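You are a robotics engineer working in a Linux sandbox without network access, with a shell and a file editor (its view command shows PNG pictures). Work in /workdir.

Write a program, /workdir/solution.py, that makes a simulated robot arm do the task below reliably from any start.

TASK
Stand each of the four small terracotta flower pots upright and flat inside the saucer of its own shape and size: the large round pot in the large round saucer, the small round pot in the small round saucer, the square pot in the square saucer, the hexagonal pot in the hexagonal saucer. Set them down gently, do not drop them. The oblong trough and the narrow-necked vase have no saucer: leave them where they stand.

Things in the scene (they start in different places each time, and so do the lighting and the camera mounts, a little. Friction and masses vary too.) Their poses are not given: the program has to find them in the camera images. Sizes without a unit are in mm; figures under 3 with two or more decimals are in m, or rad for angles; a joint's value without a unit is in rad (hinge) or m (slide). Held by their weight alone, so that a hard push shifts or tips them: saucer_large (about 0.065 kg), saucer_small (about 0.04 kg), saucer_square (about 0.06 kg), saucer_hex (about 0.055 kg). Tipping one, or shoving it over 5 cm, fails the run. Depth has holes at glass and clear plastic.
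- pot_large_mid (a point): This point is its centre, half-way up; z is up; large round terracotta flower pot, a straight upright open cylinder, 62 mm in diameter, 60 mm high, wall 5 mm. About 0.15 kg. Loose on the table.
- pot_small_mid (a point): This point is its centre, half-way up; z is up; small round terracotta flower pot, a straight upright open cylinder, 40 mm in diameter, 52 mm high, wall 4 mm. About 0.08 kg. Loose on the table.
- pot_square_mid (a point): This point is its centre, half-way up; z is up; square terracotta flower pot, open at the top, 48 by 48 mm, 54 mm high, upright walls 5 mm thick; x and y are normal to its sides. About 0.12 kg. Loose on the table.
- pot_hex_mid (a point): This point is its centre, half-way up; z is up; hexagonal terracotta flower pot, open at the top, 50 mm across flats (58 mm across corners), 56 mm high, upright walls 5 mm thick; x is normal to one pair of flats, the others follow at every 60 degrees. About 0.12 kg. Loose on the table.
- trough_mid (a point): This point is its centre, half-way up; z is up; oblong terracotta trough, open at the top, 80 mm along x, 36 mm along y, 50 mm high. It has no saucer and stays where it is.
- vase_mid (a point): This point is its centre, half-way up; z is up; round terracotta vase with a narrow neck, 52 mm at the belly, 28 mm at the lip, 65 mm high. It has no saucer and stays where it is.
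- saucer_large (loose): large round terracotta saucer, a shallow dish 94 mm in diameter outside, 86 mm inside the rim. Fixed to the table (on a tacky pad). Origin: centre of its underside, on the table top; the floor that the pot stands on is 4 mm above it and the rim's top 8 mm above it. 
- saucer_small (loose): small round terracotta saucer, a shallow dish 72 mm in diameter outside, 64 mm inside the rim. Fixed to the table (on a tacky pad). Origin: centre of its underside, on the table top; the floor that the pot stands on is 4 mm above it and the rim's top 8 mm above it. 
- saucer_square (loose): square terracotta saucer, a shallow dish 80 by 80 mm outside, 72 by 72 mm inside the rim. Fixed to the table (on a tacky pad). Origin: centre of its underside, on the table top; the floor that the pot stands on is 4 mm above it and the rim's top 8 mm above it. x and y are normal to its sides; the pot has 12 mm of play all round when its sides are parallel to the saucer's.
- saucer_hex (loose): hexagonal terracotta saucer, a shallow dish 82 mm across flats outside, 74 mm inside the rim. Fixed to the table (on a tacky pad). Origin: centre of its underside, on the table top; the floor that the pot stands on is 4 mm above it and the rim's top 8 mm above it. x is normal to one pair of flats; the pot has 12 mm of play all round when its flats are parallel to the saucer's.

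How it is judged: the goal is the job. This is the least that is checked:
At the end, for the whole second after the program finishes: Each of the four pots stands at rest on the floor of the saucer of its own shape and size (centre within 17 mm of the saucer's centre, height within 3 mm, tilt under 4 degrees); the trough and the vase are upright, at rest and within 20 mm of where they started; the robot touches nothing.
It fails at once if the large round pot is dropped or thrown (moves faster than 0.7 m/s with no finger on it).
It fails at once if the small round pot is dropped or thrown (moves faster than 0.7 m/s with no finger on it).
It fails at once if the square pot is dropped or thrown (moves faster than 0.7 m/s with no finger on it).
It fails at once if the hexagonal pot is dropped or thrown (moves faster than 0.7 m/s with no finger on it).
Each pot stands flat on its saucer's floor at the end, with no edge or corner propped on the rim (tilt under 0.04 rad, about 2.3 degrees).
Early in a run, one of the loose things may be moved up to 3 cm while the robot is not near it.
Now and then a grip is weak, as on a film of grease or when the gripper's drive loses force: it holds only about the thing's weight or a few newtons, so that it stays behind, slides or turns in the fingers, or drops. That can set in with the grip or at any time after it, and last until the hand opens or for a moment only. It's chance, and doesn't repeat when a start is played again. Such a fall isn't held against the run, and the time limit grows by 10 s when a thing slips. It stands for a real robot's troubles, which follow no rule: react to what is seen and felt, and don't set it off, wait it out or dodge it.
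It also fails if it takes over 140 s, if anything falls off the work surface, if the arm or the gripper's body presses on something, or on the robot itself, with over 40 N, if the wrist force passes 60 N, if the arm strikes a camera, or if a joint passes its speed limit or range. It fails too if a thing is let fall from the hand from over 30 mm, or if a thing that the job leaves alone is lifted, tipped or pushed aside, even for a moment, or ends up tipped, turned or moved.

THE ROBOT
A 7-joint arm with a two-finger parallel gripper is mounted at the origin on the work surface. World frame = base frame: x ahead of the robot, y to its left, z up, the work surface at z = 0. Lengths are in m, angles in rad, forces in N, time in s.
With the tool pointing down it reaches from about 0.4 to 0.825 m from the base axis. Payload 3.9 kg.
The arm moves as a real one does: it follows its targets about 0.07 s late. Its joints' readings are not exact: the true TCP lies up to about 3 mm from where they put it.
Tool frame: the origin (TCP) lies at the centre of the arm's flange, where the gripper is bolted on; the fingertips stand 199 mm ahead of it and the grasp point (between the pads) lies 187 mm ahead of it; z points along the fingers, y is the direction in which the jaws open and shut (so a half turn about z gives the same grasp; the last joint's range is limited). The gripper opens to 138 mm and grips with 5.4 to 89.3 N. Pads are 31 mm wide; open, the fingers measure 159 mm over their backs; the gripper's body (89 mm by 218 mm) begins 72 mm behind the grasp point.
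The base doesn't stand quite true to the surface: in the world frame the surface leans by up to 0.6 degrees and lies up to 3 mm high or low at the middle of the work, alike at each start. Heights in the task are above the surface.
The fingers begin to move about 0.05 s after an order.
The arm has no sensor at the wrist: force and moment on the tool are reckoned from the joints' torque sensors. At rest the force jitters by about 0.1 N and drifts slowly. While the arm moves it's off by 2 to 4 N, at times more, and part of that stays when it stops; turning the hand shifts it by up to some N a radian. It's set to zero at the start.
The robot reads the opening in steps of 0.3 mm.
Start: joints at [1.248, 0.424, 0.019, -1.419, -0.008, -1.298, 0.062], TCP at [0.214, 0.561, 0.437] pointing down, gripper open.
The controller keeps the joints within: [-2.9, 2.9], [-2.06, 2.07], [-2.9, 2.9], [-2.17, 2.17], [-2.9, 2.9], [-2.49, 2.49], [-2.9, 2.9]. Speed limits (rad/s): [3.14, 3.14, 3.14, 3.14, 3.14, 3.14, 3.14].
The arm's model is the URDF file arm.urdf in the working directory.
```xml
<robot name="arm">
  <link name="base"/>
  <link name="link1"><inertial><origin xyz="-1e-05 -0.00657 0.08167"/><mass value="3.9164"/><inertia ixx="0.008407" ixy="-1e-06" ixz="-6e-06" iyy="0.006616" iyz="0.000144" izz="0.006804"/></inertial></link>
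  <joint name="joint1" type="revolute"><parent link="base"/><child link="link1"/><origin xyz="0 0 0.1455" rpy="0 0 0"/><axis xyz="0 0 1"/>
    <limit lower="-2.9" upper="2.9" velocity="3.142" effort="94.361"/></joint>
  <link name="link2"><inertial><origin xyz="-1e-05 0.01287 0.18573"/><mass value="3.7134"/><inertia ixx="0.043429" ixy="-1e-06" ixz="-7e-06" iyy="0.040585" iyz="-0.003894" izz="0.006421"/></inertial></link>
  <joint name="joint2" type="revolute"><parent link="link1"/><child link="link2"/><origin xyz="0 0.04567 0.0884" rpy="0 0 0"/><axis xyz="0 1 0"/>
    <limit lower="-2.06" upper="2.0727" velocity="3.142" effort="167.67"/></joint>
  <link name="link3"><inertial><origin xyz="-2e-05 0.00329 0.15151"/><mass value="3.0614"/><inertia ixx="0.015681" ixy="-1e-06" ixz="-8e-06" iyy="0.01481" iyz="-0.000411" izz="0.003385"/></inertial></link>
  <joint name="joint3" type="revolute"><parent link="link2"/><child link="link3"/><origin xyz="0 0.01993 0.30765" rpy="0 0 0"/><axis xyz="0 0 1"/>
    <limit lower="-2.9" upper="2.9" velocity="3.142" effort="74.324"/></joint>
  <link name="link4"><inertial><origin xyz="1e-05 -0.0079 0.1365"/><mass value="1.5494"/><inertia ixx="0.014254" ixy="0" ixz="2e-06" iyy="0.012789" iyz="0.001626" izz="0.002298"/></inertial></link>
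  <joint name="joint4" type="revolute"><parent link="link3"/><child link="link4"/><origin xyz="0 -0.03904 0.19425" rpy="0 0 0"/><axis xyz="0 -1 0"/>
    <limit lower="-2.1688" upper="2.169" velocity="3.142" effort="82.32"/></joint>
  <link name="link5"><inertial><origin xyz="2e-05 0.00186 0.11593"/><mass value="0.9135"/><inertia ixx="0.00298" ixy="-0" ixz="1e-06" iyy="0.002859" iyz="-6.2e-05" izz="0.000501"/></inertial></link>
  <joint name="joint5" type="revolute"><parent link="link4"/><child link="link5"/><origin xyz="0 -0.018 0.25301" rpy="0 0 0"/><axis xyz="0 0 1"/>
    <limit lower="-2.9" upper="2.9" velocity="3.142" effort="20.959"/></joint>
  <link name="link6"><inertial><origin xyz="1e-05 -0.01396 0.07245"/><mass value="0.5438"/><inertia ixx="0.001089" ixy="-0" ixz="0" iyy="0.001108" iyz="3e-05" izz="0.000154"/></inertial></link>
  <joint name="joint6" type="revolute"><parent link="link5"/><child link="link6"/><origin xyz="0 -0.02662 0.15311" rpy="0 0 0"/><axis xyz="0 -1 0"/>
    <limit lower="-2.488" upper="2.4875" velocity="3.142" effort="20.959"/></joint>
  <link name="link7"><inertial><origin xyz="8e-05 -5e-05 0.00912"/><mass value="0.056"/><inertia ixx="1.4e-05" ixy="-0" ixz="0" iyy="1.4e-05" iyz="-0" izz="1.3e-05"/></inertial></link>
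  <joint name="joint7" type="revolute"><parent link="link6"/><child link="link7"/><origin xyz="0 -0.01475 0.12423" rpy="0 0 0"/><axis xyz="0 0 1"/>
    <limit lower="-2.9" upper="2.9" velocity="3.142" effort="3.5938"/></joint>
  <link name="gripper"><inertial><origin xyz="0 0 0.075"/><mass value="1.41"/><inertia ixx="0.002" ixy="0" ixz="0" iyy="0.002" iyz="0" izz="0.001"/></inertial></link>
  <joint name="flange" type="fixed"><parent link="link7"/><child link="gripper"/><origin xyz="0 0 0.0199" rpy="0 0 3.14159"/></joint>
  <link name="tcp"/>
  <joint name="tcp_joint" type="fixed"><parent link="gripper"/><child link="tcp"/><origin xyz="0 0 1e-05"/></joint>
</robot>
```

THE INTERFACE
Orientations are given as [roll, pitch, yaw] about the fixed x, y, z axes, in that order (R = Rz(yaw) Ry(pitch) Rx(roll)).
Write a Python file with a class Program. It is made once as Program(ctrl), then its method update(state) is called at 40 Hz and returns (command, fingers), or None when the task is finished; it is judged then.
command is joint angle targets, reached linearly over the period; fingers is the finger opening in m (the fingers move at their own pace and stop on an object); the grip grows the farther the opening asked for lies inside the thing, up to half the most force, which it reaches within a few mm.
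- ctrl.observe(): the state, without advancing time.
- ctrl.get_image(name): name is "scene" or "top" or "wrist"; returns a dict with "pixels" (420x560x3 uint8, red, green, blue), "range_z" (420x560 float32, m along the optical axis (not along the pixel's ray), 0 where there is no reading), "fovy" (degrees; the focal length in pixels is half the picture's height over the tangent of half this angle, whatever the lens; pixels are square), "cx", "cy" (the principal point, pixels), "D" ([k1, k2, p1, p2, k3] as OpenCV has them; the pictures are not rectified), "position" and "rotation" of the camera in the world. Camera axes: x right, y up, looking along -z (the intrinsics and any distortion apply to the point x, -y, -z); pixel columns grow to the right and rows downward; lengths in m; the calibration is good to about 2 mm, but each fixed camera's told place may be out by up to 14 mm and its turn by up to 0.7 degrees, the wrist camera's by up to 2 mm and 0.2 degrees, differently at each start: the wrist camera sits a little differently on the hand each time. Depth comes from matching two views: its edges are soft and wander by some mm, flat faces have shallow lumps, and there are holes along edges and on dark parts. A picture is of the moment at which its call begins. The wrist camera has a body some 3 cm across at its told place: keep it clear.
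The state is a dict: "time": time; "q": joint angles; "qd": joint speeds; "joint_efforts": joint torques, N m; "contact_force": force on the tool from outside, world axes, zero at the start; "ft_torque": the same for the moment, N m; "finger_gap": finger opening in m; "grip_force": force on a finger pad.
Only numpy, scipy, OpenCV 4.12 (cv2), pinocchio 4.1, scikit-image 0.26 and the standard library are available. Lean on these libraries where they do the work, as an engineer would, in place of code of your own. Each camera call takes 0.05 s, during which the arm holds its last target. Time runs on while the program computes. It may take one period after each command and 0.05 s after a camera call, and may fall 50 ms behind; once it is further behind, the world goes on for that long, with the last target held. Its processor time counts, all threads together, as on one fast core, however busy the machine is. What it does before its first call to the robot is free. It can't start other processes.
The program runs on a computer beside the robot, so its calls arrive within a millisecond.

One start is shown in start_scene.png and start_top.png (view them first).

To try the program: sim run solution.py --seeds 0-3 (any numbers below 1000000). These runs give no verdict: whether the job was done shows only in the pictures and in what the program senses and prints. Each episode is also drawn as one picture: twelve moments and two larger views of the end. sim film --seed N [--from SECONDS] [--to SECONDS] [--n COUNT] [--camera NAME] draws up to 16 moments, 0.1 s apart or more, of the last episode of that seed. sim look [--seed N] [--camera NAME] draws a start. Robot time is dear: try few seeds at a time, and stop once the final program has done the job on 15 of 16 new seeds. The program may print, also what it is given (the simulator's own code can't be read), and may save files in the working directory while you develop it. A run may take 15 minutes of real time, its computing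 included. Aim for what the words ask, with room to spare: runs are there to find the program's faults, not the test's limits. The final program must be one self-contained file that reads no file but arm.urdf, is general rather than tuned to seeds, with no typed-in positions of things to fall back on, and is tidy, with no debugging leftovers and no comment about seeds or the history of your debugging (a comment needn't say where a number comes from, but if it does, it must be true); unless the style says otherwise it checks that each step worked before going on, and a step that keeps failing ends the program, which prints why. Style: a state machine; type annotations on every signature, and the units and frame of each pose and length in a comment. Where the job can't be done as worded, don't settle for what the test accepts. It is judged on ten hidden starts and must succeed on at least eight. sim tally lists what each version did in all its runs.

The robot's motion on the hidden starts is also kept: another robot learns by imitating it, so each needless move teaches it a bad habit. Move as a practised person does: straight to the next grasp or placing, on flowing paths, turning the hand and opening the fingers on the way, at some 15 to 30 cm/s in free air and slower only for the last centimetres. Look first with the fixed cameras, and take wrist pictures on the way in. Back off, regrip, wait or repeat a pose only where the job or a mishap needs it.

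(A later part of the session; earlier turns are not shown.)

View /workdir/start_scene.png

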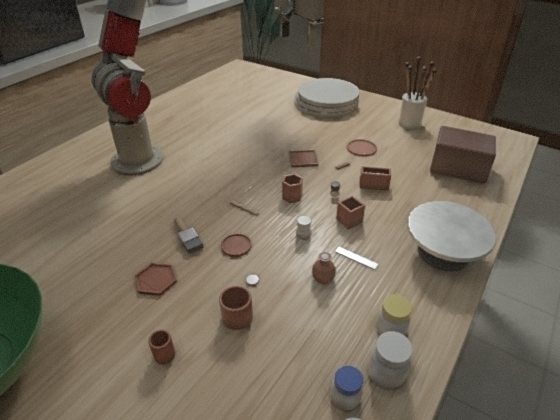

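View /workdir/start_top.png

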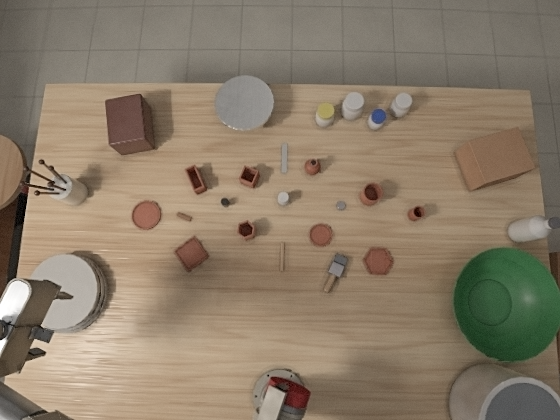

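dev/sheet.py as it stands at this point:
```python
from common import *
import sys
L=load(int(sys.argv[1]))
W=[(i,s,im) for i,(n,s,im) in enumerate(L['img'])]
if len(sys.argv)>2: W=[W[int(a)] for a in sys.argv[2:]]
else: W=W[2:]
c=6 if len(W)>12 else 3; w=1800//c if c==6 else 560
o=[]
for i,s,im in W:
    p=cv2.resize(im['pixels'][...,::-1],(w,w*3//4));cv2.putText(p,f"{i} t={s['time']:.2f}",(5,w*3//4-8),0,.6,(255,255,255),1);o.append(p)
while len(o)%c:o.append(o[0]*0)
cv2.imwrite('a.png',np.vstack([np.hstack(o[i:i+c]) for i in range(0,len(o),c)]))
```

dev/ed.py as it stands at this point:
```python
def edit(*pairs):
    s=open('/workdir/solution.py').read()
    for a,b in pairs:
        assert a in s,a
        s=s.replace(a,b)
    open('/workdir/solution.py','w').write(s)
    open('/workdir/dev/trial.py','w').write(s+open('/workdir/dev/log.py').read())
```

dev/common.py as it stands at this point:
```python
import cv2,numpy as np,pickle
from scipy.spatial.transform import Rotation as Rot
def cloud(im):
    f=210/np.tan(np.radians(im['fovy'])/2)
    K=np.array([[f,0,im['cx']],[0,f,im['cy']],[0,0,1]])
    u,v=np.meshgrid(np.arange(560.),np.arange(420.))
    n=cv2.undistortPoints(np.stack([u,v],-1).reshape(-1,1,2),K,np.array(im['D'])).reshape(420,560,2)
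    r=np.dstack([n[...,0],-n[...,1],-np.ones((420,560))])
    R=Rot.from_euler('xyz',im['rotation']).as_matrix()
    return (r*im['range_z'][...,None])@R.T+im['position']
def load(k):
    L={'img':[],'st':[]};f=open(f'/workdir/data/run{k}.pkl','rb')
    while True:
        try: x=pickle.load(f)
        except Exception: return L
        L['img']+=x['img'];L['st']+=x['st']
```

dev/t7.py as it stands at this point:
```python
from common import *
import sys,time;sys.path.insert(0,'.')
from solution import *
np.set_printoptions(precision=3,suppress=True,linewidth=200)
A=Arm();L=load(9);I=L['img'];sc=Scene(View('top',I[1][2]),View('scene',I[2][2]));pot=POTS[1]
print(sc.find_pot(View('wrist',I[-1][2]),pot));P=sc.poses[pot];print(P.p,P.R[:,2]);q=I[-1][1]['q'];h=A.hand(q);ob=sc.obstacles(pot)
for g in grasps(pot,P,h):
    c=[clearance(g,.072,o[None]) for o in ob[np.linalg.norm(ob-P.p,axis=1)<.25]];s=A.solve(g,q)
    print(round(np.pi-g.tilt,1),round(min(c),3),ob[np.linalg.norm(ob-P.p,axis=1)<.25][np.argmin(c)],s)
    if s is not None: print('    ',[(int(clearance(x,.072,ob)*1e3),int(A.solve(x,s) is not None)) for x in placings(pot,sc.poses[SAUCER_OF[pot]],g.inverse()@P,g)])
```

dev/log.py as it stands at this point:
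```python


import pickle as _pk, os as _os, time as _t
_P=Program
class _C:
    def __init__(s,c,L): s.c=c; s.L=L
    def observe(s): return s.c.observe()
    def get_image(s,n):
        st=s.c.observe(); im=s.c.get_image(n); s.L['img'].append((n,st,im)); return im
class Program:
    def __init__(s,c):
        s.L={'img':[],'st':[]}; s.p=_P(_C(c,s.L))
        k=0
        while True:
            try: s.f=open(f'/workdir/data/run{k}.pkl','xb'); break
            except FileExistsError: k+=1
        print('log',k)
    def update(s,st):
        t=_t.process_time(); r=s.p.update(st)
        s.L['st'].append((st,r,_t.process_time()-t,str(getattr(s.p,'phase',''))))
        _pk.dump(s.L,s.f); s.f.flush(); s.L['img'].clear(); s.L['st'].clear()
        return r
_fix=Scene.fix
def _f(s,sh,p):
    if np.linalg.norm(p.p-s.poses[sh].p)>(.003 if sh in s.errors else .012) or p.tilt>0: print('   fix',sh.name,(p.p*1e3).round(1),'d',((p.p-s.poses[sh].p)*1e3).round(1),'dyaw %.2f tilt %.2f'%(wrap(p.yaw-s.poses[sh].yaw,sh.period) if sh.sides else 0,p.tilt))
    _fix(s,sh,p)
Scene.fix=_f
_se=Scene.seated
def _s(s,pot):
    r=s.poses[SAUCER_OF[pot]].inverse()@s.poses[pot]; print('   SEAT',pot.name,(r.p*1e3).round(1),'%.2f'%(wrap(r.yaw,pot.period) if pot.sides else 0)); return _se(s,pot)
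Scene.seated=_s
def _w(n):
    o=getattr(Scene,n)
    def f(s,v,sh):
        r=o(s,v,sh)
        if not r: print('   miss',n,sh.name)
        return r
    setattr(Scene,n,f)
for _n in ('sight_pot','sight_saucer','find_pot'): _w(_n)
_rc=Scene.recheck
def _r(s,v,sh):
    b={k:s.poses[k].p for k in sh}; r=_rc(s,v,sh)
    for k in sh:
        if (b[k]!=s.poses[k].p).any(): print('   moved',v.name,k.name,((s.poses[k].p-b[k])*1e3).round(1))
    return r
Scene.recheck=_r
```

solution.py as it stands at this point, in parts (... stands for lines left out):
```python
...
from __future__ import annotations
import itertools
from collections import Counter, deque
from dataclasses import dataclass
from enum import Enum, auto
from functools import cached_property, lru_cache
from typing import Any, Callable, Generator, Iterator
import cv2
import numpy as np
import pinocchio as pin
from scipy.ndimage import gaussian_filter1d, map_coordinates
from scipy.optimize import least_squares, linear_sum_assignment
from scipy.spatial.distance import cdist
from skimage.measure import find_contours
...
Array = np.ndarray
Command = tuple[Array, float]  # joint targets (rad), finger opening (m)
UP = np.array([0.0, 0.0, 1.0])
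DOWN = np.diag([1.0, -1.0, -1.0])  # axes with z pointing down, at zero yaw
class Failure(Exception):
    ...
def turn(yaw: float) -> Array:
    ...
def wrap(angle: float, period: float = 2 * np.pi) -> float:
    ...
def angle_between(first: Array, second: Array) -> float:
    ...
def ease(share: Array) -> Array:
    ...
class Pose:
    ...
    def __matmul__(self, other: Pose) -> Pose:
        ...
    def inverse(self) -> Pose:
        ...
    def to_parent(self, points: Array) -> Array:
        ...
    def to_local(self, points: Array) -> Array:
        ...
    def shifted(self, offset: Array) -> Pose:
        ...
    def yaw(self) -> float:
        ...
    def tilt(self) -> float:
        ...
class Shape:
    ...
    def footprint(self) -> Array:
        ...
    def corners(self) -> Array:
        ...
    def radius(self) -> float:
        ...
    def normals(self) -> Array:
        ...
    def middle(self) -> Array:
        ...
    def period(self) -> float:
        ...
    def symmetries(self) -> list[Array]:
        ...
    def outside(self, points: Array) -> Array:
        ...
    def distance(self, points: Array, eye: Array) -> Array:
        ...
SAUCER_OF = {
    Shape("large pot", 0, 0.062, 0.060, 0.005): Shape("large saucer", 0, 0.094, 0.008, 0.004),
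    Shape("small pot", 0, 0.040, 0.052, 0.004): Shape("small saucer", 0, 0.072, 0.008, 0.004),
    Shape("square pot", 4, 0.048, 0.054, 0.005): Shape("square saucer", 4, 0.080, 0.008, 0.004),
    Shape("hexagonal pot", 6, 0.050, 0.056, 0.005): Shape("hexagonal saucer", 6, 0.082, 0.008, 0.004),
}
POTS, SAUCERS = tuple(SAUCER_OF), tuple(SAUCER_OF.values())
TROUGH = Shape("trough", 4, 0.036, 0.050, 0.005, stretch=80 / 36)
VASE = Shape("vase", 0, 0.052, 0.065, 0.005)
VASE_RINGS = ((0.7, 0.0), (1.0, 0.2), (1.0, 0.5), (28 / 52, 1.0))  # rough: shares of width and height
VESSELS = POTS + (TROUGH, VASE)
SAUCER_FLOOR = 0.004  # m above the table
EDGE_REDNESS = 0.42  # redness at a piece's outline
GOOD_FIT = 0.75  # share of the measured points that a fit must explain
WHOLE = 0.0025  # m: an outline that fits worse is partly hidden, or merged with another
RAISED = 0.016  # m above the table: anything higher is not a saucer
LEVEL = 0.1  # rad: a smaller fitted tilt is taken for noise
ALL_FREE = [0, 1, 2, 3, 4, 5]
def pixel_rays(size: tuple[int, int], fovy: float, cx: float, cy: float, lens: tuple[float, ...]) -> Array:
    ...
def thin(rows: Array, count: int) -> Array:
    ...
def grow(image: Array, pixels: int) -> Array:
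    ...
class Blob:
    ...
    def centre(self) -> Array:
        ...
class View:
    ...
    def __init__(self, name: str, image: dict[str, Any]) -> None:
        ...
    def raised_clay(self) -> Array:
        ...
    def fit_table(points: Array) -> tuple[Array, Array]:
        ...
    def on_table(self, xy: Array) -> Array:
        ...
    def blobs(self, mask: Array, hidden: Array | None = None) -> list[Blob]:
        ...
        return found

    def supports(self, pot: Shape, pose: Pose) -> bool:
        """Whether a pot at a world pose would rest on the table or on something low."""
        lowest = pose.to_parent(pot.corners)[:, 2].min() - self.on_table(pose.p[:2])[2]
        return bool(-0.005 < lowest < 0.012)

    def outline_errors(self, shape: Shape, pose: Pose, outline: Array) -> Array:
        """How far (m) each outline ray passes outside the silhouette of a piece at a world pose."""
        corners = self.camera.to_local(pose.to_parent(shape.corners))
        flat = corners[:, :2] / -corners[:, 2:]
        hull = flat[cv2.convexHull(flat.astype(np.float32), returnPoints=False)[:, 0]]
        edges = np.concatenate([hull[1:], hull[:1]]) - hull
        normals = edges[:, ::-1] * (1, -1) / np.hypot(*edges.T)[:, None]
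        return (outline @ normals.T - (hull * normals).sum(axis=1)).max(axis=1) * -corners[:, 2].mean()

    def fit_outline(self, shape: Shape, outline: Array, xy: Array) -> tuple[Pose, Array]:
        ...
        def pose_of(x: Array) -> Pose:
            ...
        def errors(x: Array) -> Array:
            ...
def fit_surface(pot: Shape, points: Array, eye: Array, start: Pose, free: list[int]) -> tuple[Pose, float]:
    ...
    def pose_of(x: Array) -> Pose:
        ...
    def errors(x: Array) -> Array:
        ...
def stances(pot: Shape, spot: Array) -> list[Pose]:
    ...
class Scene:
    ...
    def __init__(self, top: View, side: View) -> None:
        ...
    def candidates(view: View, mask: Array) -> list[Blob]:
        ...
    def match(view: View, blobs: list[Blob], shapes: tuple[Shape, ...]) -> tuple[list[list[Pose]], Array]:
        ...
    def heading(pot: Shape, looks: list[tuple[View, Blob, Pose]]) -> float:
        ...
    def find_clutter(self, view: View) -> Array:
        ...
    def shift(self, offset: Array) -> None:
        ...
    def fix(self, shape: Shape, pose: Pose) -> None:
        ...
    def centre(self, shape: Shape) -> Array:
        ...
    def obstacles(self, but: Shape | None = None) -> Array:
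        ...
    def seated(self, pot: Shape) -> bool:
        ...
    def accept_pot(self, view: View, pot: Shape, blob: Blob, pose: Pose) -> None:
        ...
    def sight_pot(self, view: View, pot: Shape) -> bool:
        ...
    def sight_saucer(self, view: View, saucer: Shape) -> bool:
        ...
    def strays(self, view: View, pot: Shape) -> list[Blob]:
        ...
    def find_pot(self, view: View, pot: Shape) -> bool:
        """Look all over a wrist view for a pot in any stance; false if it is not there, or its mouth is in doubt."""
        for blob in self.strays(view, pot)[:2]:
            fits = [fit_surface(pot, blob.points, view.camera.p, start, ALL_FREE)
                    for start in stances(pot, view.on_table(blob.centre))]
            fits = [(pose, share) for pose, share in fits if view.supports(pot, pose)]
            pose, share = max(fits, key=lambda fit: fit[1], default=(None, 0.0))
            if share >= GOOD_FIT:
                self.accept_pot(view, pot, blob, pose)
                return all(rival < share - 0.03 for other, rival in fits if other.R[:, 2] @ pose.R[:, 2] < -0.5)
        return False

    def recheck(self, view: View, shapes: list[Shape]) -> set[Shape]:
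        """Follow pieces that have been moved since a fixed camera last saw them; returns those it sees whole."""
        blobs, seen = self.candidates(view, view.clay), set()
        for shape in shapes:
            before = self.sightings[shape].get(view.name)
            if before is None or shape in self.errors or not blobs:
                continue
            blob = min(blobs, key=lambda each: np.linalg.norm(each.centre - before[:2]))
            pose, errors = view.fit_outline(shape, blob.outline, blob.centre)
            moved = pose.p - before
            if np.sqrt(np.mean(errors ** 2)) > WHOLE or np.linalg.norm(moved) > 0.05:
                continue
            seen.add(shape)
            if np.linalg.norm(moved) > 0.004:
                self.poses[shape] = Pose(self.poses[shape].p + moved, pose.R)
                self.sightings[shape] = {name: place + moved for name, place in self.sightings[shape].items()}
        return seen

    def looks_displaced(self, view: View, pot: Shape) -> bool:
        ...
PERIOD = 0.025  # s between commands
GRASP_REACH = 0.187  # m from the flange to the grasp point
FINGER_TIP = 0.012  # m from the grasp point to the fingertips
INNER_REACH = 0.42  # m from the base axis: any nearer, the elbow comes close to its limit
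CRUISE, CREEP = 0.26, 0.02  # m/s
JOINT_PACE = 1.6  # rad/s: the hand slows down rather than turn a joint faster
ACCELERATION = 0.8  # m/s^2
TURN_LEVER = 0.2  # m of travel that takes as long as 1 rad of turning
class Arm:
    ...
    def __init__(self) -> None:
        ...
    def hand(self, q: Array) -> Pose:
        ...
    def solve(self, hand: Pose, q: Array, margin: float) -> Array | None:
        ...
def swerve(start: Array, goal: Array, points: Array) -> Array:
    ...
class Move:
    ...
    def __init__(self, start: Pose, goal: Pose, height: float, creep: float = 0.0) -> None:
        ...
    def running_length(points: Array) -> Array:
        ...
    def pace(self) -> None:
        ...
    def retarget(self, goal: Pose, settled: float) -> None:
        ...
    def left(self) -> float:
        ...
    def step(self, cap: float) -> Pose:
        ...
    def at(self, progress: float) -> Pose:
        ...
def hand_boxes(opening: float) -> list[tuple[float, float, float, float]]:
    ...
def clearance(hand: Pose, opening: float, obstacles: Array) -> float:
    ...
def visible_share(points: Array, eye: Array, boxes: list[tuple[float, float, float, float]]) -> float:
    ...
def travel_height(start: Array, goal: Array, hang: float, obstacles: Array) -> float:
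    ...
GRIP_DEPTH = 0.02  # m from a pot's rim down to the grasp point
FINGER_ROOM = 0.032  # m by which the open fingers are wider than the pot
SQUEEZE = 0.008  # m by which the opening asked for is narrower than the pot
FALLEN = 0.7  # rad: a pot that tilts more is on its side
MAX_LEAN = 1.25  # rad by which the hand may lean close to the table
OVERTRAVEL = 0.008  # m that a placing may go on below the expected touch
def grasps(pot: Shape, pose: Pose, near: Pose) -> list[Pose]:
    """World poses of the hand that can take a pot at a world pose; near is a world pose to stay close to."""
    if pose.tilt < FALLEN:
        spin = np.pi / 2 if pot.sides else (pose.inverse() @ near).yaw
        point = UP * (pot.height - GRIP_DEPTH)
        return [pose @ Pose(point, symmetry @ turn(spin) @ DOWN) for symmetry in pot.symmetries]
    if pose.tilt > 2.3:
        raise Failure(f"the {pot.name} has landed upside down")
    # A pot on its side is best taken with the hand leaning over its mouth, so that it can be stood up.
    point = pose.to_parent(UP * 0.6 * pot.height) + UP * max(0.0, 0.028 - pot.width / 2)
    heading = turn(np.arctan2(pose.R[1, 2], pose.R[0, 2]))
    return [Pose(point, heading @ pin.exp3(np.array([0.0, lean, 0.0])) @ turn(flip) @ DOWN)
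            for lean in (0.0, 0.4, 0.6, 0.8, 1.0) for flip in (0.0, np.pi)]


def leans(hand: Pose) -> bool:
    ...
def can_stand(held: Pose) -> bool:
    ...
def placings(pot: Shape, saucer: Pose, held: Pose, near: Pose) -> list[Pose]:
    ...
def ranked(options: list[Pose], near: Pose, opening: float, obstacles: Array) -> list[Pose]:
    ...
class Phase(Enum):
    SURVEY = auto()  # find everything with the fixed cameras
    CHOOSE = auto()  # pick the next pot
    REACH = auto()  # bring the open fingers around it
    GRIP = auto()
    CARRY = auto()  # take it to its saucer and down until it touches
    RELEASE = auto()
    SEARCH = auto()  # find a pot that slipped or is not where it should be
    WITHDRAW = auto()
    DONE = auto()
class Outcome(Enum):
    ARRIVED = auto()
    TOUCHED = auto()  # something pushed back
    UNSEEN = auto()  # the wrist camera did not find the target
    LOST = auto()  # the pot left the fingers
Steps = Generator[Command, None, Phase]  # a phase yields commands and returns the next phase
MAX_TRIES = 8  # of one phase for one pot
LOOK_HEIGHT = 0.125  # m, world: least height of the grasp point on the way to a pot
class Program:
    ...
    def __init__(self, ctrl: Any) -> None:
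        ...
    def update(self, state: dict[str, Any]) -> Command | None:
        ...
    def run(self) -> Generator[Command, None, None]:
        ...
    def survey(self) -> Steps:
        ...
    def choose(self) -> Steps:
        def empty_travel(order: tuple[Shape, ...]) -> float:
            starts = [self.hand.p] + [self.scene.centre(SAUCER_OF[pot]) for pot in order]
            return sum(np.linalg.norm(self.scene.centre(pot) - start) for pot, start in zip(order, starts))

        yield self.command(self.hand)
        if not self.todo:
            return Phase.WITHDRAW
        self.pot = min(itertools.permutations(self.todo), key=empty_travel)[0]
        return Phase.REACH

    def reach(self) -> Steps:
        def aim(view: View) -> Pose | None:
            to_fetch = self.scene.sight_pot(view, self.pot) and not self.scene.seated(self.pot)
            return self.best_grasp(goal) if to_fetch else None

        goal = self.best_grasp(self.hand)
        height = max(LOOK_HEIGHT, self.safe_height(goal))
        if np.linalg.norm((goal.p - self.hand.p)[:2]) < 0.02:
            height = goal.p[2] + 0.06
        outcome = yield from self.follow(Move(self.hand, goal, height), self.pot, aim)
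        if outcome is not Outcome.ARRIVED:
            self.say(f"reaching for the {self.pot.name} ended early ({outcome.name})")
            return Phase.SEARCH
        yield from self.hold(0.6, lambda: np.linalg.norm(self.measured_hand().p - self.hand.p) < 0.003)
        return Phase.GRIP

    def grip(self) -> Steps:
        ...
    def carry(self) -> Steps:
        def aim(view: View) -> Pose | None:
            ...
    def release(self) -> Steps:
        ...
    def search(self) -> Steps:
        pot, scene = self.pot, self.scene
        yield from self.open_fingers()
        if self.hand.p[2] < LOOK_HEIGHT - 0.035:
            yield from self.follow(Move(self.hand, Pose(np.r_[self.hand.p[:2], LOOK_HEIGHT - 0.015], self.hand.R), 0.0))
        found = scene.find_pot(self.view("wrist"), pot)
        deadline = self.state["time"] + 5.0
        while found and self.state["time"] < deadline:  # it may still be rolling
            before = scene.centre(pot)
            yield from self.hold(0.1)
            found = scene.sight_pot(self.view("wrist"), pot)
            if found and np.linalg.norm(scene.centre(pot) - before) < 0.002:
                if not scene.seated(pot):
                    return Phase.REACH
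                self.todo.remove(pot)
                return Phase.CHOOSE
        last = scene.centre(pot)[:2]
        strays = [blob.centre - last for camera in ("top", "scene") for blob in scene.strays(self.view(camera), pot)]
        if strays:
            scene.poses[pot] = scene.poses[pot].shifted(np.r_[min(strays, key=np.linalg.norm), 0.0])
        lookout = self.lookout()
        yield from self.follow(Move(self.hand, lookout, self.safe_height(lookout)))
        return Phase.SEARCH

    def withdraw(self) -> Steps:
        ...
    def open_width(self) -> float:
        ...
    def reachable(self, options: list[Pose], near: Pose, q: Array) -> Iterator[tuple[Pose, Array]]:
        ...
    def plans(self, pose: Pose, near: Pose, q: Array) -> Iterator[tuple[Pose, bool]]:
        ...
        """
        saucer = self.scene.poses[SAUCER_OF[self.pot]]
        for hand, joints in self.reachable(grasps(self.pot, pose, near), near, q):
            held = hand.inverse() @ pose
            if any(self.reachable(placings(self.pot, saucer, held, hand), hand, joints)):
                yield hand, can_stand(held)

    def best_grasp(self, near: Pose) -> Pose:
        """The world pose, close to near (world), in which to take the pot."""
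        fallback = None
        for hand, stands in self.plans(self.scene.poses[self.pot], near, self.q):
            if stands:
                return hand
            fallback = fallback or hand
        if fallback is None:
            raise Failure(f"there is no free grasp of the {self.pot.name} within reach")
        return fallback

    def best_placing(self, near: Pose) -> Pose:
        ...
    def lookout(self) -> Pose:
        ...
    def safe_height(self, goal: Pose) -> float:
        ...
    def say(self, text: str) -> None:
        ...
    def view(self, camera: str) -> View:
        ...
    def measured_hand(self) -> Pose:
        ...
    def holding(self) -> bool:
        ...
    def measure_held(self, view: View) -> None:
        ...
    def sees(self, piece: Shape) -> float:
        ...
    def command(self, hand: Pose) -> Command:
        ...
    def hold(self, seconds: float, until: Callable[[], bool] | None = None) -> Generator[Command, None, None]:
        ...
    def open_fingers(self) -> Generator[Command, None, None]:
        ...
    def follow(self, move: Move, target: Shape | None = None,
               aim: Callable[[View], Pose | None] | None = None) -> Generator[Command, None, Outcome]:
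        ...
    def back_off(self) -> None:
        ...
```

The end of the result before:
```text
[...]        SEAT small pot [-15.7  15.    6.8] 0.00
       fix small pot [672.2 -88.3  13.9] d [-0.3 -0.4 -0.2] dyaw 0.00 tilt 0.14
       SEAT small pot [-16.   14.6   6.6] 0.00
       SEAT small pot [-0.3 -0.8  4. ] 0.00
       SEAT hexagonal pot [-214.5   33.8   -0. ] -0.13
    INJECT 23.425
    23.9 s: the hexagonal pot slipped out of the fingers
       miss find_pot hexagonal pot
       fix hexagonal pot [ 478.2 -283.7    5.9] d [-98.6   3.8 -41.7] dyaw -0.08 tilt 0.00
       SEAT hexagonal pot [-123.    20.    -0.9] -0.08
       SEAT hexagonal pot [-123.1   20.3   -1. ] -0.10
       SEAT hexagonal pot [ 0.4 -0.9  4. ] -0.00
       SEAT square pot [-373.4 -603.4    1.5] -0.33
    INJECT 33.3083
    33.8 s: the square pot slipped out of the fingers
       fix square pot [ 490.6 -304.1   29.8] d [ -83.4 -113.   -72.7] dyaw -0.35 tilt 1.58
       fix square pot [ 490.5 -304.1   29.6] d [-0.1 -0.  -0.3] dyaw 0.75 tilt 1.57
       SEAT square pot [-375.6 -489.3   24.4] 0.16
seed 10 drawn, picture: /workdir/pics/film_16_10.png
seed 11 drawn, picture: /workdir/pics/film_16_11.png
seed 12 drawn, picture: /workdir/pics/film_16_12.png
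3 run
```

```bash
cd /workdir; sed -i 's/load(9)/load(13)/; s/pot=POTS\[1\]/pot=POTS[2]\nfor p in POTS[1::2]: sc.poses[p]=sc.poses[SAUCER_OF[p]]/; s/A.solve(g,q)/A.solve(g,q,.05)/; s/A.solve(x,s)/A.solve(x,s,.05)/; s/\.072/.08/g' dev/t7.py; python3 dev/t7.py; cd dev; python3 sheet.py 13 -1 -2 -3 -4 -5 -8
```

View /workdir/dev/a.png

```text
True
[ 0.641 -0.191  0.029] [0.83  0.558 0.003]
0.0 0.014 [ 0.664 -0.221  0.033] [-0.22   0.774  0.026 -1.393 -0.022 -0.975 -0.782]
     [(12, 1), (12, 1), (12, 1), (12, 1), (12, 1), (12, 1), (12, 0), (12, 1), (12, 1), (12, 1), (12, 1), (12, 1)]
0.0 0.014 [ 0.664 -0.221  0.033] [-0.22   0.774  0.026 -1.393 -0.022 -0.975  2.36 ]
     [(12, 0), (12, 1), (12, 1), (12, 1), (12, 1), (12, 1), (12, 1), (12, 0), (12, 0), (12, 0), (12, 0), (12, 0)]
0.4 0.007 [ 0.669 -0.052  0.074] [-0.101  0.971  0.026 -1.08  -0.271 -1.417 -0.589]
     [(9, 0), (0, 1), (0, 1), (2, 0)]
0.4 0.007 [ 0.669 -0.052  0.074] [-0.101  0.971  0.026 -1.08  -0.271 -1.417  2.553]
     [(9, 0), (0, 1), (0, 0), (2, 0)]
0.6 0.0 [ 0.672 -0.05   0.074] [-0.056  1.102  0.026 -0.891 -0.364 -1.651 -0.566]
     [(8, 0), (9, 1), (8, 1), (8, 0)]
0.6 0.0 [ 0.672 -0.05   0.074] [-0.056  1.102  0.026 -0.891 -0.364 -1.651  2.576]
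     [(8, 0), (9, 1), (8, 0), (8, 0)]
0.8 0.0 [ 0.665 -0.054  0.074] [-0.02   1.257  0.026 -0.668 -0.465 -1.892 -0.588]
     [(11, 0), (11, 1), (11, 1), (11, 0)]
0.8 0.0 [ 0.665 -0.054  0.074] [-0.02   1.257  0.026 -0.668 -0.465 -1.892  2.554]
     [(11, 0), (11, 1), (11, 0), (11, 0)]
1.0 0.0 [ 0.841 -0.091  0.063] [ 0.006  1.46   0.026 -0.356 -0.611 -2.157 -0.688]
     [(13, 0), (14, 1), (13, 1), (13, 0)]
1.0 0.0 [ 0.841 -0.091  0.063] [ 0.006  1.46   0.026 -0.356 -0.61  -2.157  2.453]
     [(13, 0), (14, 1), (13, 0), (13, 0)]
```

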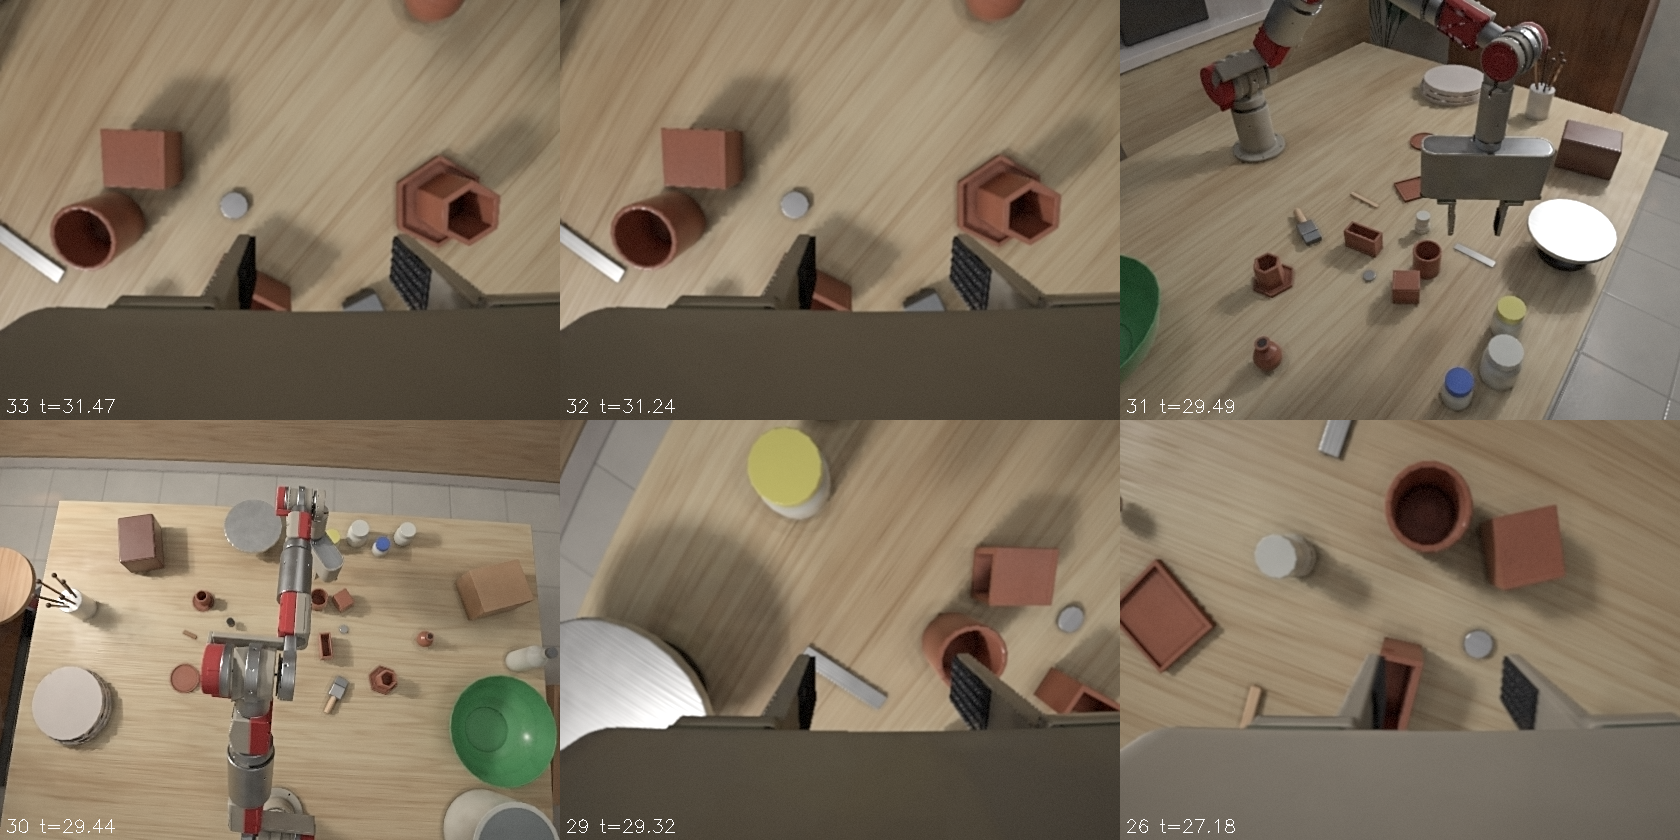

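```bash
cd /workdir/dev; python3 - <<'E'
from ed import edit
s=open('../solution.py').read()
def cut(a,b): i=s.index(a); return s[i:s.index(b,i)]
l=open('log.py').read()
l=l.replace("s.L['img'].append((n,st,im))","s.n=getattr(s,'n',0)+1; s.n<34 and s.L['img'].append((n,st,im))")
l=l.replace("; print('   SEAT'","; np.linalg.norm(r.p)<.04 and print('   SEAT'")
open('log.py','w').write(l)
edit(
(cut("            pose, share = max(fits, key=lambda fit: fit[1], default","    def recheck"),'''            # Landing upside down is rare, so that stance has to fit clearly better.
            pose, share = max(fits, key=lambda fit: fit[1] + 0.05 * min(fit[0].R[2, 2], 0), default=(None, 0.0))
            if share < GOOD_FIT:
                continue
            sure = True
            if FALLEN < pose.tilt < np.pi - FALLEN:
                end_for_end = Pose(UP * pot.height, DOWN)
                if pose.to_local(view.camera.p)[2] < pot.height / 2:
                    pose = pose @ end_for_end
                sure = pose.to_local(view.camera.p)[2] > pot.height + 0.06
                if not view.sees_past(pose.to_parent(UP * pot.height)):
                    pose = pose @ end_for_end
            self.accept_pot(view, pot, blob, pose)
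            return bool(sure)
        return False

'''),
("    def outline_errors(",'''    def sees_past(self, point: Array) -> bool:
        """Whether the camera sees well beyond a point (m, world), so that no surface can be there."""
        local = self.camera.to_local(point)
        around = (np.linalg.norm(self.rays * -local[2] - local, axis=2) < 0.003) & (self.depth > 0)
        return bool(around.any() and np.median(self.depth[around]) > 0.009 - local[2])

    def outline_errors('''),
("if pose.tilt > 2.3:","if pose.tilt > np.pi - FALLEN:"),
('''        self.pot = min(itertools.permutations(self.todo), key=empty_travel)[0]
        return Phase.REACH
''','''        for order in sorted(itertools.permutations(self.todo), key=empty_travel):
            self.pot = order[0]
            if self.best_grasp(self.hand) is not None:
                return Phase.REACH
        raise Failure(f"there is no free grasp of the {self.pot.name} within reach")
'''),
('''        goal = self.best_grasp(self.hand)
''','''        goal = self.best_grasp(self.hand)
        if goal is None:  # another pot may be in the way
            return Phase.CHOOSE
'''),
('''def best_grasp(self, near: Pose) -> Pose:
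        """The world pose, close to near (world), in which to take the pot."""''','''def best_grasp(self, near: Pose) -> Pose | None:
        """The world pose, close to near (world), in which to take the pot, if there is one."""'''),
('''        if fallback is None:
            raise Failure(f"there is no free grasp of the {self.pot.name} within reach")
''',''),
(cut("        found = scene.find_pot(self.view","        last = scene.centre(pot)"),'''        found = scene.find_pot(self.view("wrist"), pot)
        deadline = self.state["time"] + 5.0
        while found and self.state["time"] < deadline:  # it may still be tumbling or rolling
            before = scene.centre(pot)
            yield from self.hold(0.1)
            view = self.view("wrist")
            found = scene.find_pot(view, pot)
            if found and np.linalg.norm(scene.centre(pot) - before) < 0.003:
                scene.look_around(view, pot)
                self.todo = [each for each in POTS if not scene.seated(each)]
                return Phase.REACH if pot in self.todo else Phase.CHOOSE
'''),
("    def recheck(",'''    def look_around(self, view: View, fallen: Shape) -> None:
        """Measure again, in a wrist view, the pots and saucers that a fallen pot may have struck."""
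        for shapes, sight in ((SAUCERS, self.sight_saucer), (POTS, self.sight_pot)):
            for shape in shapes:
                if shape is not fallen and np.linalg.norm(self.centre(shape) - self.centre(fallen)) < 0.13:
                    sight(view, shape)

    def recheck('''),
)
E
cd ..; cat > dev/t8.py <<'E'
from common import *
import sys,time;sys.path.insert(0,'.')
from solution import *
np.set_printoptions(precision=3,suppress=True,linewidth=200)
for k,pi,done,t0,t1 in ((13,2,(1,3),27,40),(13,1,(),4.9,8),(10,2,(0,3),21,23.5),(9,1,(3,),13.6,14),(11,1,(3,),14.6,22)):
  I=load(k)['img'];sc=Scene(View('top',I[1][2]),View('scene',I[2][2]));pot=POTS[pi]
  for d in done: sc.poses[POTS[d]]=sc.poses[SAUCERS[d]]
  for i,(n,st,im) in enumerate(I):
    if n=='wrist' and t0<st['time']<t1 and st['grip_force']<1: print(k,i,sc.find_pot(View(n,im),pot),sc.centre(pot),sc.poses[pot].R[:,2])
E
python3 dev/t8.py; sim run dev/trial.py --seeds 13-18
```

```text
13 26 False [ 0.665 -0.181  0.029] [-0.819 -0.574 -0.002]
13 29 True [ 0.665 -0.176  0.029] [ 0.785  0.619 -0.002]
13 32 True [ 0.663 -0.175  0.029] [0.813 0.583 0.007]
13 33 True [ 0.663 -0.175  0.029] [0.83  0.558 0.003]
13 6 False [0.665 0.267 0.03 ] [-0.755  0.642 -0.131]
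13 9 True [0.668 0.267 0.031] [ 0.761 -0.633  0.138]
13 10 True [0.668 0.266 0.031] [ 0.766 -0.63   0.128]
13 11 False [0.666 0.266 0.031] [ 0.763 -0.634  0.125]
10 23 True [ 0.538 -0.295  0.035] [ 0.94  -0.182  0.288]
10 24 False [ 0.538 -0.295  0.035] [ 0.94  -0.182  0.288]
10 27 False [ 0.538 -0.295  0.035] [ 0.94  -0.182  0.288]
10 30 False [ 0.538 -0.295  0.035] [ 0.94  -0.182  0.288]
9 13 True [0.483 0.274 0.021] [-0.793 -0.61   0.003]
9 14 True [0.478 0.28  0.022] [-0.78  -0.626 -0.003]
9 15 True [0.48  0.277 0.021] [-0.775 -0.632 -0.005]
11 15 True [0.501 0.246 0.022] [-0.66  -0.751 -0.01 ]
11 16 True [0.502 0.245 0.021] [-0.669 -0.743 -0.016]
11 17 False [0.501 0.247 0.021] [-0.647 -0.763 -0.012]
11 20 False [0.698 0.076 0.028] [-0.656 -0.755 -0.008]
11 21 False [0.698 0.076 0.028] [-0.654 -0.757 -0.01 ]
11 22 False [0.698 0.076 0.028] [-0.645 -0.764 -0.007]
11 23 False [0.697 0.074 0.027] [-0.656 -0.755 -0.017]
seed 13: ran (25.78 s, 0.36 s of it while the program computed)
  peaks (forces smoothed over 0.04 s; joint_speed as a share of its limit): {'wrist_N': 8.02, 'joint_speed': 0.28}
  printed:
    log 17
       fix small pot [423.  297.7   3.4] d [16.2 -9.7  3.4] dyaw 0.00 tilt 0.00
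       moved top hexagonal saucer [ 15.3 -20.    0. ]
       fix small pot [651.4 302.1   9.3] d [ 0.8  2.1 -2.7] dyaw 0.00 tilt 0.00
       SEAT small pot [4.9 4.6 4.1] 0.00
       SEAT hexagonal pot [-0.5 -1.4  4. ] -0.01
       SEAT large pot [ 0.8 -1.6  4. ] 0.00
       miss sight_saucer square saucer
       SEAT square pot [ 0.4 -1.   4. ] 0.01
    24.3 s: all four pots stand in their saucers
seed 14: ran (27.42 s, 0.39 s of it while the program computed)
  peaks (forces smoothed over 0.04 s; joint_speed as a share of its limit): {'wrist_N': 10.2, 'joint_speed': 0.34}
  printed:
    log 15
       fix large pot [623.1 277.4   4.3] d [ 18.3 -15.4   4.3] dyaw 0.00 tilt 0.00
       SEAT large pot [ 0.2 -0.2  4. ] 0.00
       fix hexagonal pot [ 462.5 -128.     3.6] d [-13.6   7.2  -0.7] dyaw -0.02 tilt 0.00
       fix hexagonal pot [501.9  76.8   7.2] d [-0.9 -0.3  3.5] dyaw 0.02 tilt 0.00
       SEAT hexagonal pot [-2.6 -1.   4. ] -0.00
       SEAT square pot [ 1.7 -0.9  4. ] 0.02
       fix small pot [433.3 306.9   6. ] d [ 0.1 -0.  -0.6] dyaw 0.00 tilt 0.00
       SEAT small pot [ 0.1 -1.   4. ] 0.00
    26.0 s: all four pots stand in their saucers
seed 15: ran (27.33 s, 0.36 s of it while the program computed)
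  peaks (forces smoothed over 0.04 s; joint_speed as a share of its limit): {'wrist_N': 9.53, 'joint_speed': 0.24}
  printed:
    log 14
       fix small pot [672.2  85.1   5. ] d [ -5.1 -27.6   5. ] dyaw 0.00 tilt 0.00
       fix small saucer [618.2 302.9   4.1] d [ 6.9 14.   1.5] dyaw 0.00 tilt 0.00
       fix small saucer [621.3 299.5   4.4] d [ 3.1 -3.4  0.3] dyaw 0.00 tilt 0.00
       SEAT small pot [-2.4  2.6  4. ] 0.00
       SEAT hexagonal pot [-0.2 -0.9  4. ] 0.01
       miss sight_saucer large saucer
       fix large pot [483.  -90.8   7.9] d [ 0.   0.1 -0.8] dyaw 0.00 tilt 0.00
       SEAT large pot [ 0.5 -0.8  4. ] 0.00
       SEAT square pot [ 1.5 -0.5  4. ] -0.00
    25.9 s: all four pots stand in their saucers
seed 16: ran (27.15 s, 0.35 s of it while the program computed)
  peaks (forces smoothed over 0.04 s; joint_speed as a share of its limit): {'wrist_N': 7.59, 'joint_speed': 0.33}
  printed:
    log 16
       fix hexagonal pot [540.  409.    5.6] d [11.5 -6.8  5.6] dyaw 0.07 tilt 0.00
       moved top large saucer [ 0.8 29.6  0. ]
       SEAT hexagonal pot [ 0.4 -1.8  4. ] 0.01
       SEAT large pot [ 0.3 -1.9  4. ] 0.00
       SEAT small pot [-0.  -0.8  4. ] 0.00
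       SEAT square pot [-0.9 -0.6  4. ] 0.00
    25.7 s: all four pots stand in their saucers
seed 17: ran (27.03 s, 0.31 s of it while the program computed)
  peaks (forces smoothed over 0.04 s; joint_speed as a share of its limit): {'wrist_N': 10.83, 'joint_speed': 0.42}
  printed:
    log 18
       fix large pot [517.3 119.    4.4] d [14.5 -7.7  4.4] dyaw 0.00 tilt 0.00
       moved top square pot [16.  16.7  0. ]
       SEAT large pot [ 1.2 -0.8  4. ] 0.00
       SEAT hexagonal pot [ 1.8 -1.3  4. ] 0.00
       SEAT small pot [3.7 0.6 4. ] 0.00
       miss sight_saucer square saucer
       SEAT square pot [2.2 1.3 4. ] -0.00
    25.6 s: all four pots stand in their saucers
seed 18: ran (34.3 s, 0.45 s of it while the program computed)
  peaks (forces smoothed over 0.04 s; joint_speed as a share of its limit): {'wrist_N': 8.19, 'joint_speed': 0.32}
  printed:
    log 19
       moved top hexagonal saucer [16.6 -1.   0. ]
    6.9 s: the small pot slipped out of the fingers
       fix small pot [ 495.6 -416.8    6.1] d [ -5.2  -0.6 -59.3] dyaw 0.00 tilt 0.00
       miss sight_pot square pot
       SEAT small pot [1.3 0.6 4. ] 0.00
       miss sight_saucer large saucer
       SEAT large pot [ 0.  -0.6  4. ] 0.00
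       SEAT square pot [ 0.6 -0.4  4. ] 0.00
       SEAT hexagonal pot [-2.2  0.4  4. ] 0.02
    32.9 s: all four pots stand in their saucers
seed 13 drawn, picture: /workdir/pics/film_22_13.png
seed 14 drawn, picture: /workdir/pics/film_22_14.png
seed 15 drawn, picture: /workdir/pics/film_22_15.png
seed 16 drawn, picture: /workdir/pics/film_22_16.png
seed 17 drawn, picture: /workdir/pics/film_22_17.png
seed 18 drawn, picture: /workdir/pics/film_22_18.png
6 run
```

```bash
cd /workdir; cat > dev/t9.py <<'E'
from common import *
import sys,time;sys.path.insert(0,'.')
from solution import *
np.set_printoptions(precision=1,suppress=True,linewidth=200)
A=Arm();o=[]
for k in (17,14,18):
  L=load(k);S=L['st']
  i=[i for i in range(1,len(S)) if S[i][3].endswith('RELEASE') and S[i-1][3].endswith('CARRY') and S[i][0]['finger_gap']<.042][0]
  g=A.hand(S[i][1][0]).p;print(k)
  for s,r,_,ph in S[i-32:i+12:2]: print('%.2f'%s['time'],(A.hand(s['q']).p-g)*1e3,(A.hand(r[0]).p-g)*1e3,s['contact_force'],round(s['grip_force']),ph[6:])
  for n,st,im in [x for x in L['img'] if x[1]['time']<S[i][0]['time']+.6][-2:]:
    v=View(n,im);p=im['pixels'][...,::-1].copy();p[v.clay&(grow((~v.clay).view('u1'),1)>0)]=(0,255,0);o.append(p)
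cv2.imwrite('dev/a.png',np.vstack([np.hstack(o[0::2]),np.hstack(o[1::2])]))
E
python3 dev/t9.py
```

View /workdir/dev/a.png

```text
17
4.81 [-26.9  -0.8  37.4] [-10.1  -0.2  33.2] [2.1 2.8 0.3] 45 CARRY
4.86 [-17.2  -3.7  34. ] [-5.3 -0.1 28.5] [3.2 2.1 0.2] 45 CARRY
4.91 [-10.9  -4.8  30.1] [-2.5 -0.1 23.5] [2.9 0.7 0.3] 45 CARRY
4.96 [-7.5 -3.1 25.2] [-1.1 -0.  18.9] [3.5 0.9 0.6] 45 CARRY
5.01 [-6.3 -1.7 20.1] [-0.5 -0.  15.1] [ 1.7  0.8 -0. ] 45 CARRY
5.06 [-5.2 -0.7 15.9] [-0.2 -0.  11.8] [1.6 1.6 0.1] 45 CARRY
5.11 [-4.  -0.1 12.6] [-0.1  0.   9.1] [1.4 1.6 0.3] 45 CARRY
5.16 [-2.9  0.  10.1] [-0.   0.   6.9] [0.9 1.9 0.2] 45 CARRY
5.21 [-1.7  0.1  8.1] [-0.  0.  5.] [0.7 2.  0.2] 45 CARRY
5.26 [-0.5 -0.1  6.5] [0.  0.  3.5] [-0.5  2.   0.6] 45 CARRY
5.31 [ 0.5 -0.5  5.2] [0.  0.  2.2] [0.3 1.5 0.7] 45 CARRY
5.36 [ 1.1 -0.4  4.1] [0.  0.  1.1] [0.2 1.8 0.5] 45 CARRY
5.41 [1.4 0.2 3.2] [0.  0.  0.1] [0.2 2.1 0.5] 45 CARRY
5.46 [1.8 0.4 2.3] [ 0.   0.  -0.9] [0.2 1.8 0.4] 45 CARRY
5.51 [2.3 0.4 1.5] [ 0.   0.  -1.9] [0.6 2.1 0.2] 45 CARRY
5.56 [2.7 0.4 0.7] [ 0.   0.  -2.9] [0.9 1.2 0.5] 45 CARRY
5.61 [ 3.   0.7 -0. ] [0. 0. 0.] [0.7 1.8 5.5] 45 RELEASE
5.66 [2.9 0.7 0.1] [0. 0. 0.] [0.8 1.5 3.6] 45 RELEASE
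5.71 [ 3.   0.7 -0.1] [0. 0. 0.] [2.  2.  2.3] 0 RELEASE
5.76 [ 2.3  0.3 -0.6] [0. 0. 0.] [2.2 2.2 1.2] 0 RELEASE
5.81 [ 1.5 -0.2 -0.8] [0. 0. 0.] [1.7 2.1 1.5] 0 RELEASE
5.86 [ 1.  -0.4 -1. ] [0. 0. 0.] [1.9 2.4 1.6] 0 RELEASE
14
6.37 [ 2.6  1.4 19.9] [ 0.  -0.1 11.5] [ 0.8 -0.1 -0.3] 45 CARRY
6.42 [ 2.4  0.1 15.4] [ 0. -0.  9.] [ 0.2  0.6 -0.4] 45 CARRY
6.47 [ 2.5 -1.2 12.1] [ 0.  -0.   6.9] [0.3 0.4 0. ] 45 CARRY
6.52 [ 2.9 -2.7  9.4] [ 0. -0.  6.] [ 0.5 -0.4  0.3] 45 CARRY
6.57 [ 3.2 -4.2  7.3] [ 0. -0.  6.] [ 1.   0.3 -0.2] 45 CARRY
6.62 [ 3.4 -6.   6.3] [ 0. -0.  6.] [ 0.8 -1.9  0.3] 45 CARRY
6.67 [ 2.8 -5.6  6.5] [ 0. -0.  6.] [-0.1 -0.6  0.9] 45 CARRY
6.72 [ 2.5 -4.2  6.5] [ 0. -0.  6.] [ 0.1 -0.7  1.1] 45 CARRY
6.77 [ 2.3 -3.   6.2] [ 0. -0.  6.] [0.7 0.  0.4] 45 CARRY
6.82 [ 1.8 -2.6  6.3] [ 0. -0.  6.] [ 0.1 -0.3  0.9] 45 CARRY
6.87 [ 1.7 -2.1  6.2] [ 0.  -0.   4.7] [ 0.8 -0.1  0.8] 45 CARRY
6.92 [ 1.4 -2.   6. ] [ 0.  -0.   3.3] [ 0.3 -0.8  1.8] 45 CARRY
6.97 [ 1.5 -1.6  5. ] [0.  0.  2.2] [ 0.9 -0.5  1.5] 45 CARRY
7.02 [ 1.3 -1.6  3.4] [0.  0.  1.1] [ 0.7 -0.6  1.7] 45 CARRY
7.07 [ 0.8 -1.7  2. ] [0.  0.  0.1] [ 1.2 -1.2  1.8] 45 CARRY
7.12 [ 0.7 -1.3  1. ] [ 0.   0.  -0.9] [ 1.3 -1.   1.6] 45 CARRY
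7.17 [ 0.6 -1.  -0. ] [0. 0. 0.] [ 0.2 -1.3  8.7] 45 RELEASE
7.22 [ 0.7 -0.9  0. ] [0. 0. 0.] [ 1.1 -2.   4.6] 45 RELEASE
7.27 [ 0.7 -0.9 -0. ] [0. 0. 0.] [ 1.4 -2.1  4.6] 16 RELEASE
7.32 [ 0.6 -0.6 -0.3] [0. 0. 0.] [ 0.8 -2.3  2.6] 0 RELEASE
7.37 [ 0.3 -0.2 -0.4] [0. 0. 0.] [ 0.2 -1.8  2.4] 0 RELEASE
7.42 [ 0.4  0.2 -0.1] [0. 0. 0.] [ 0.3 -1.7  2.7] 0 RELEASE
18
18.51 [2.5 2.1 8.4] [-0.   0.   7.6] [ 3.5 -1.2  2. ] 45 CARRY
18.56 [1.6 0.4 8.4] [0.  0.  6.2] [ 4.4 -0.   1.6] 45 CARRY
18.61 [ 0.8 -1.3  8.1] [0.  0.  4.7] [3.1 0.7 1.7] 45 CARRY
18.66 [ 0.3 -3.1  7.2] [ 0.  -0.   4.1] [3.6 0.5 2. ] 45 CARRY
18.71 [-0.1 -3.8  5.9] [ 0.  -0.   4.1] [ 1.8 -0.8  1.9] 45 CARRY
18.76 [ 0.7 -2.9  5.4] [ 0.  -0.   3.6] [2.3 0.3 1.3] 45 CARRY
18.81 [ 1.6 -2.4  5.6] [ 0.  -0.   2.5] [ 1.5 -0.5  1.9] 45 CARRY
18.86 [ 2.6 -1.8  5.1] [ 0.  -0.   2.5] [ 2.6 -1.9  2.2] 45 CARRY
18.91 [ 2.4 -0.2  3.7] [ 0.  -0.   1.5] [ 2.9 -0.5  0.7] 45 CARRY
18.96 [2.2 1.3 2.7] [ 0.  -0.   0.5] [ 2.4 -0.2  0.8] 45 CARRY
19.01 [2.6 2.4 1.8] [ 0. -0. -0.] [ 2.7 -0.4  0.5] 45 CARRY
19.06 [3.4 3.2 0.5] [ 0. -0. -0.] [ 2.6 -1.5  0.3] 45 CARRY
19.11 [3.8 3.3 0.1] [ 0. -0. -0.] [ 2.8 -0.2  0.9] 45 CARRY
19.16 [3.2 2.3 0.2] [ 0. -0. -0.] [ 2.9 -1.   0.7] 45 CARRY
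19.21 [2.4 1.7 0. ] [ 0.  -0.  -0.5] [ 3.1 -0.4  0. ] 45 CARRY
19.26 [2.  1.2 0.2] [ 0.  -0.  -1.5] [ 2.6 -0.3  0. ] 45 CARRY
19.31 [ 2.   0.8 -0. ] [0. 0. 0.] [3.  0.6 4.4] 45 RELEASE
19.36 [ 2.   0.8 -0. ] [0. 0. 0.] [2.7 0.3 5.8] 45 RELEASE
19.41 [ 2.1  0.8 -0. ] [0. 0. 0.] [ 2.3 -0.5  5.4] 21 RELEASE
19.46 [ 1.9  0.9 -0.7] [0. 0. 0.] [2.6 0.4 1.3] 0 RELEASE
19.51 [ 1.2  1.1 -1. ] [0. 0. 0.] [2.7 0.4 0.3] 0 RELEASE
19.56 [ 0.8  0.8 -0.6] [0. 0. 0.] [ 2.6 -0.6  1.1] 0 RELEASE
```

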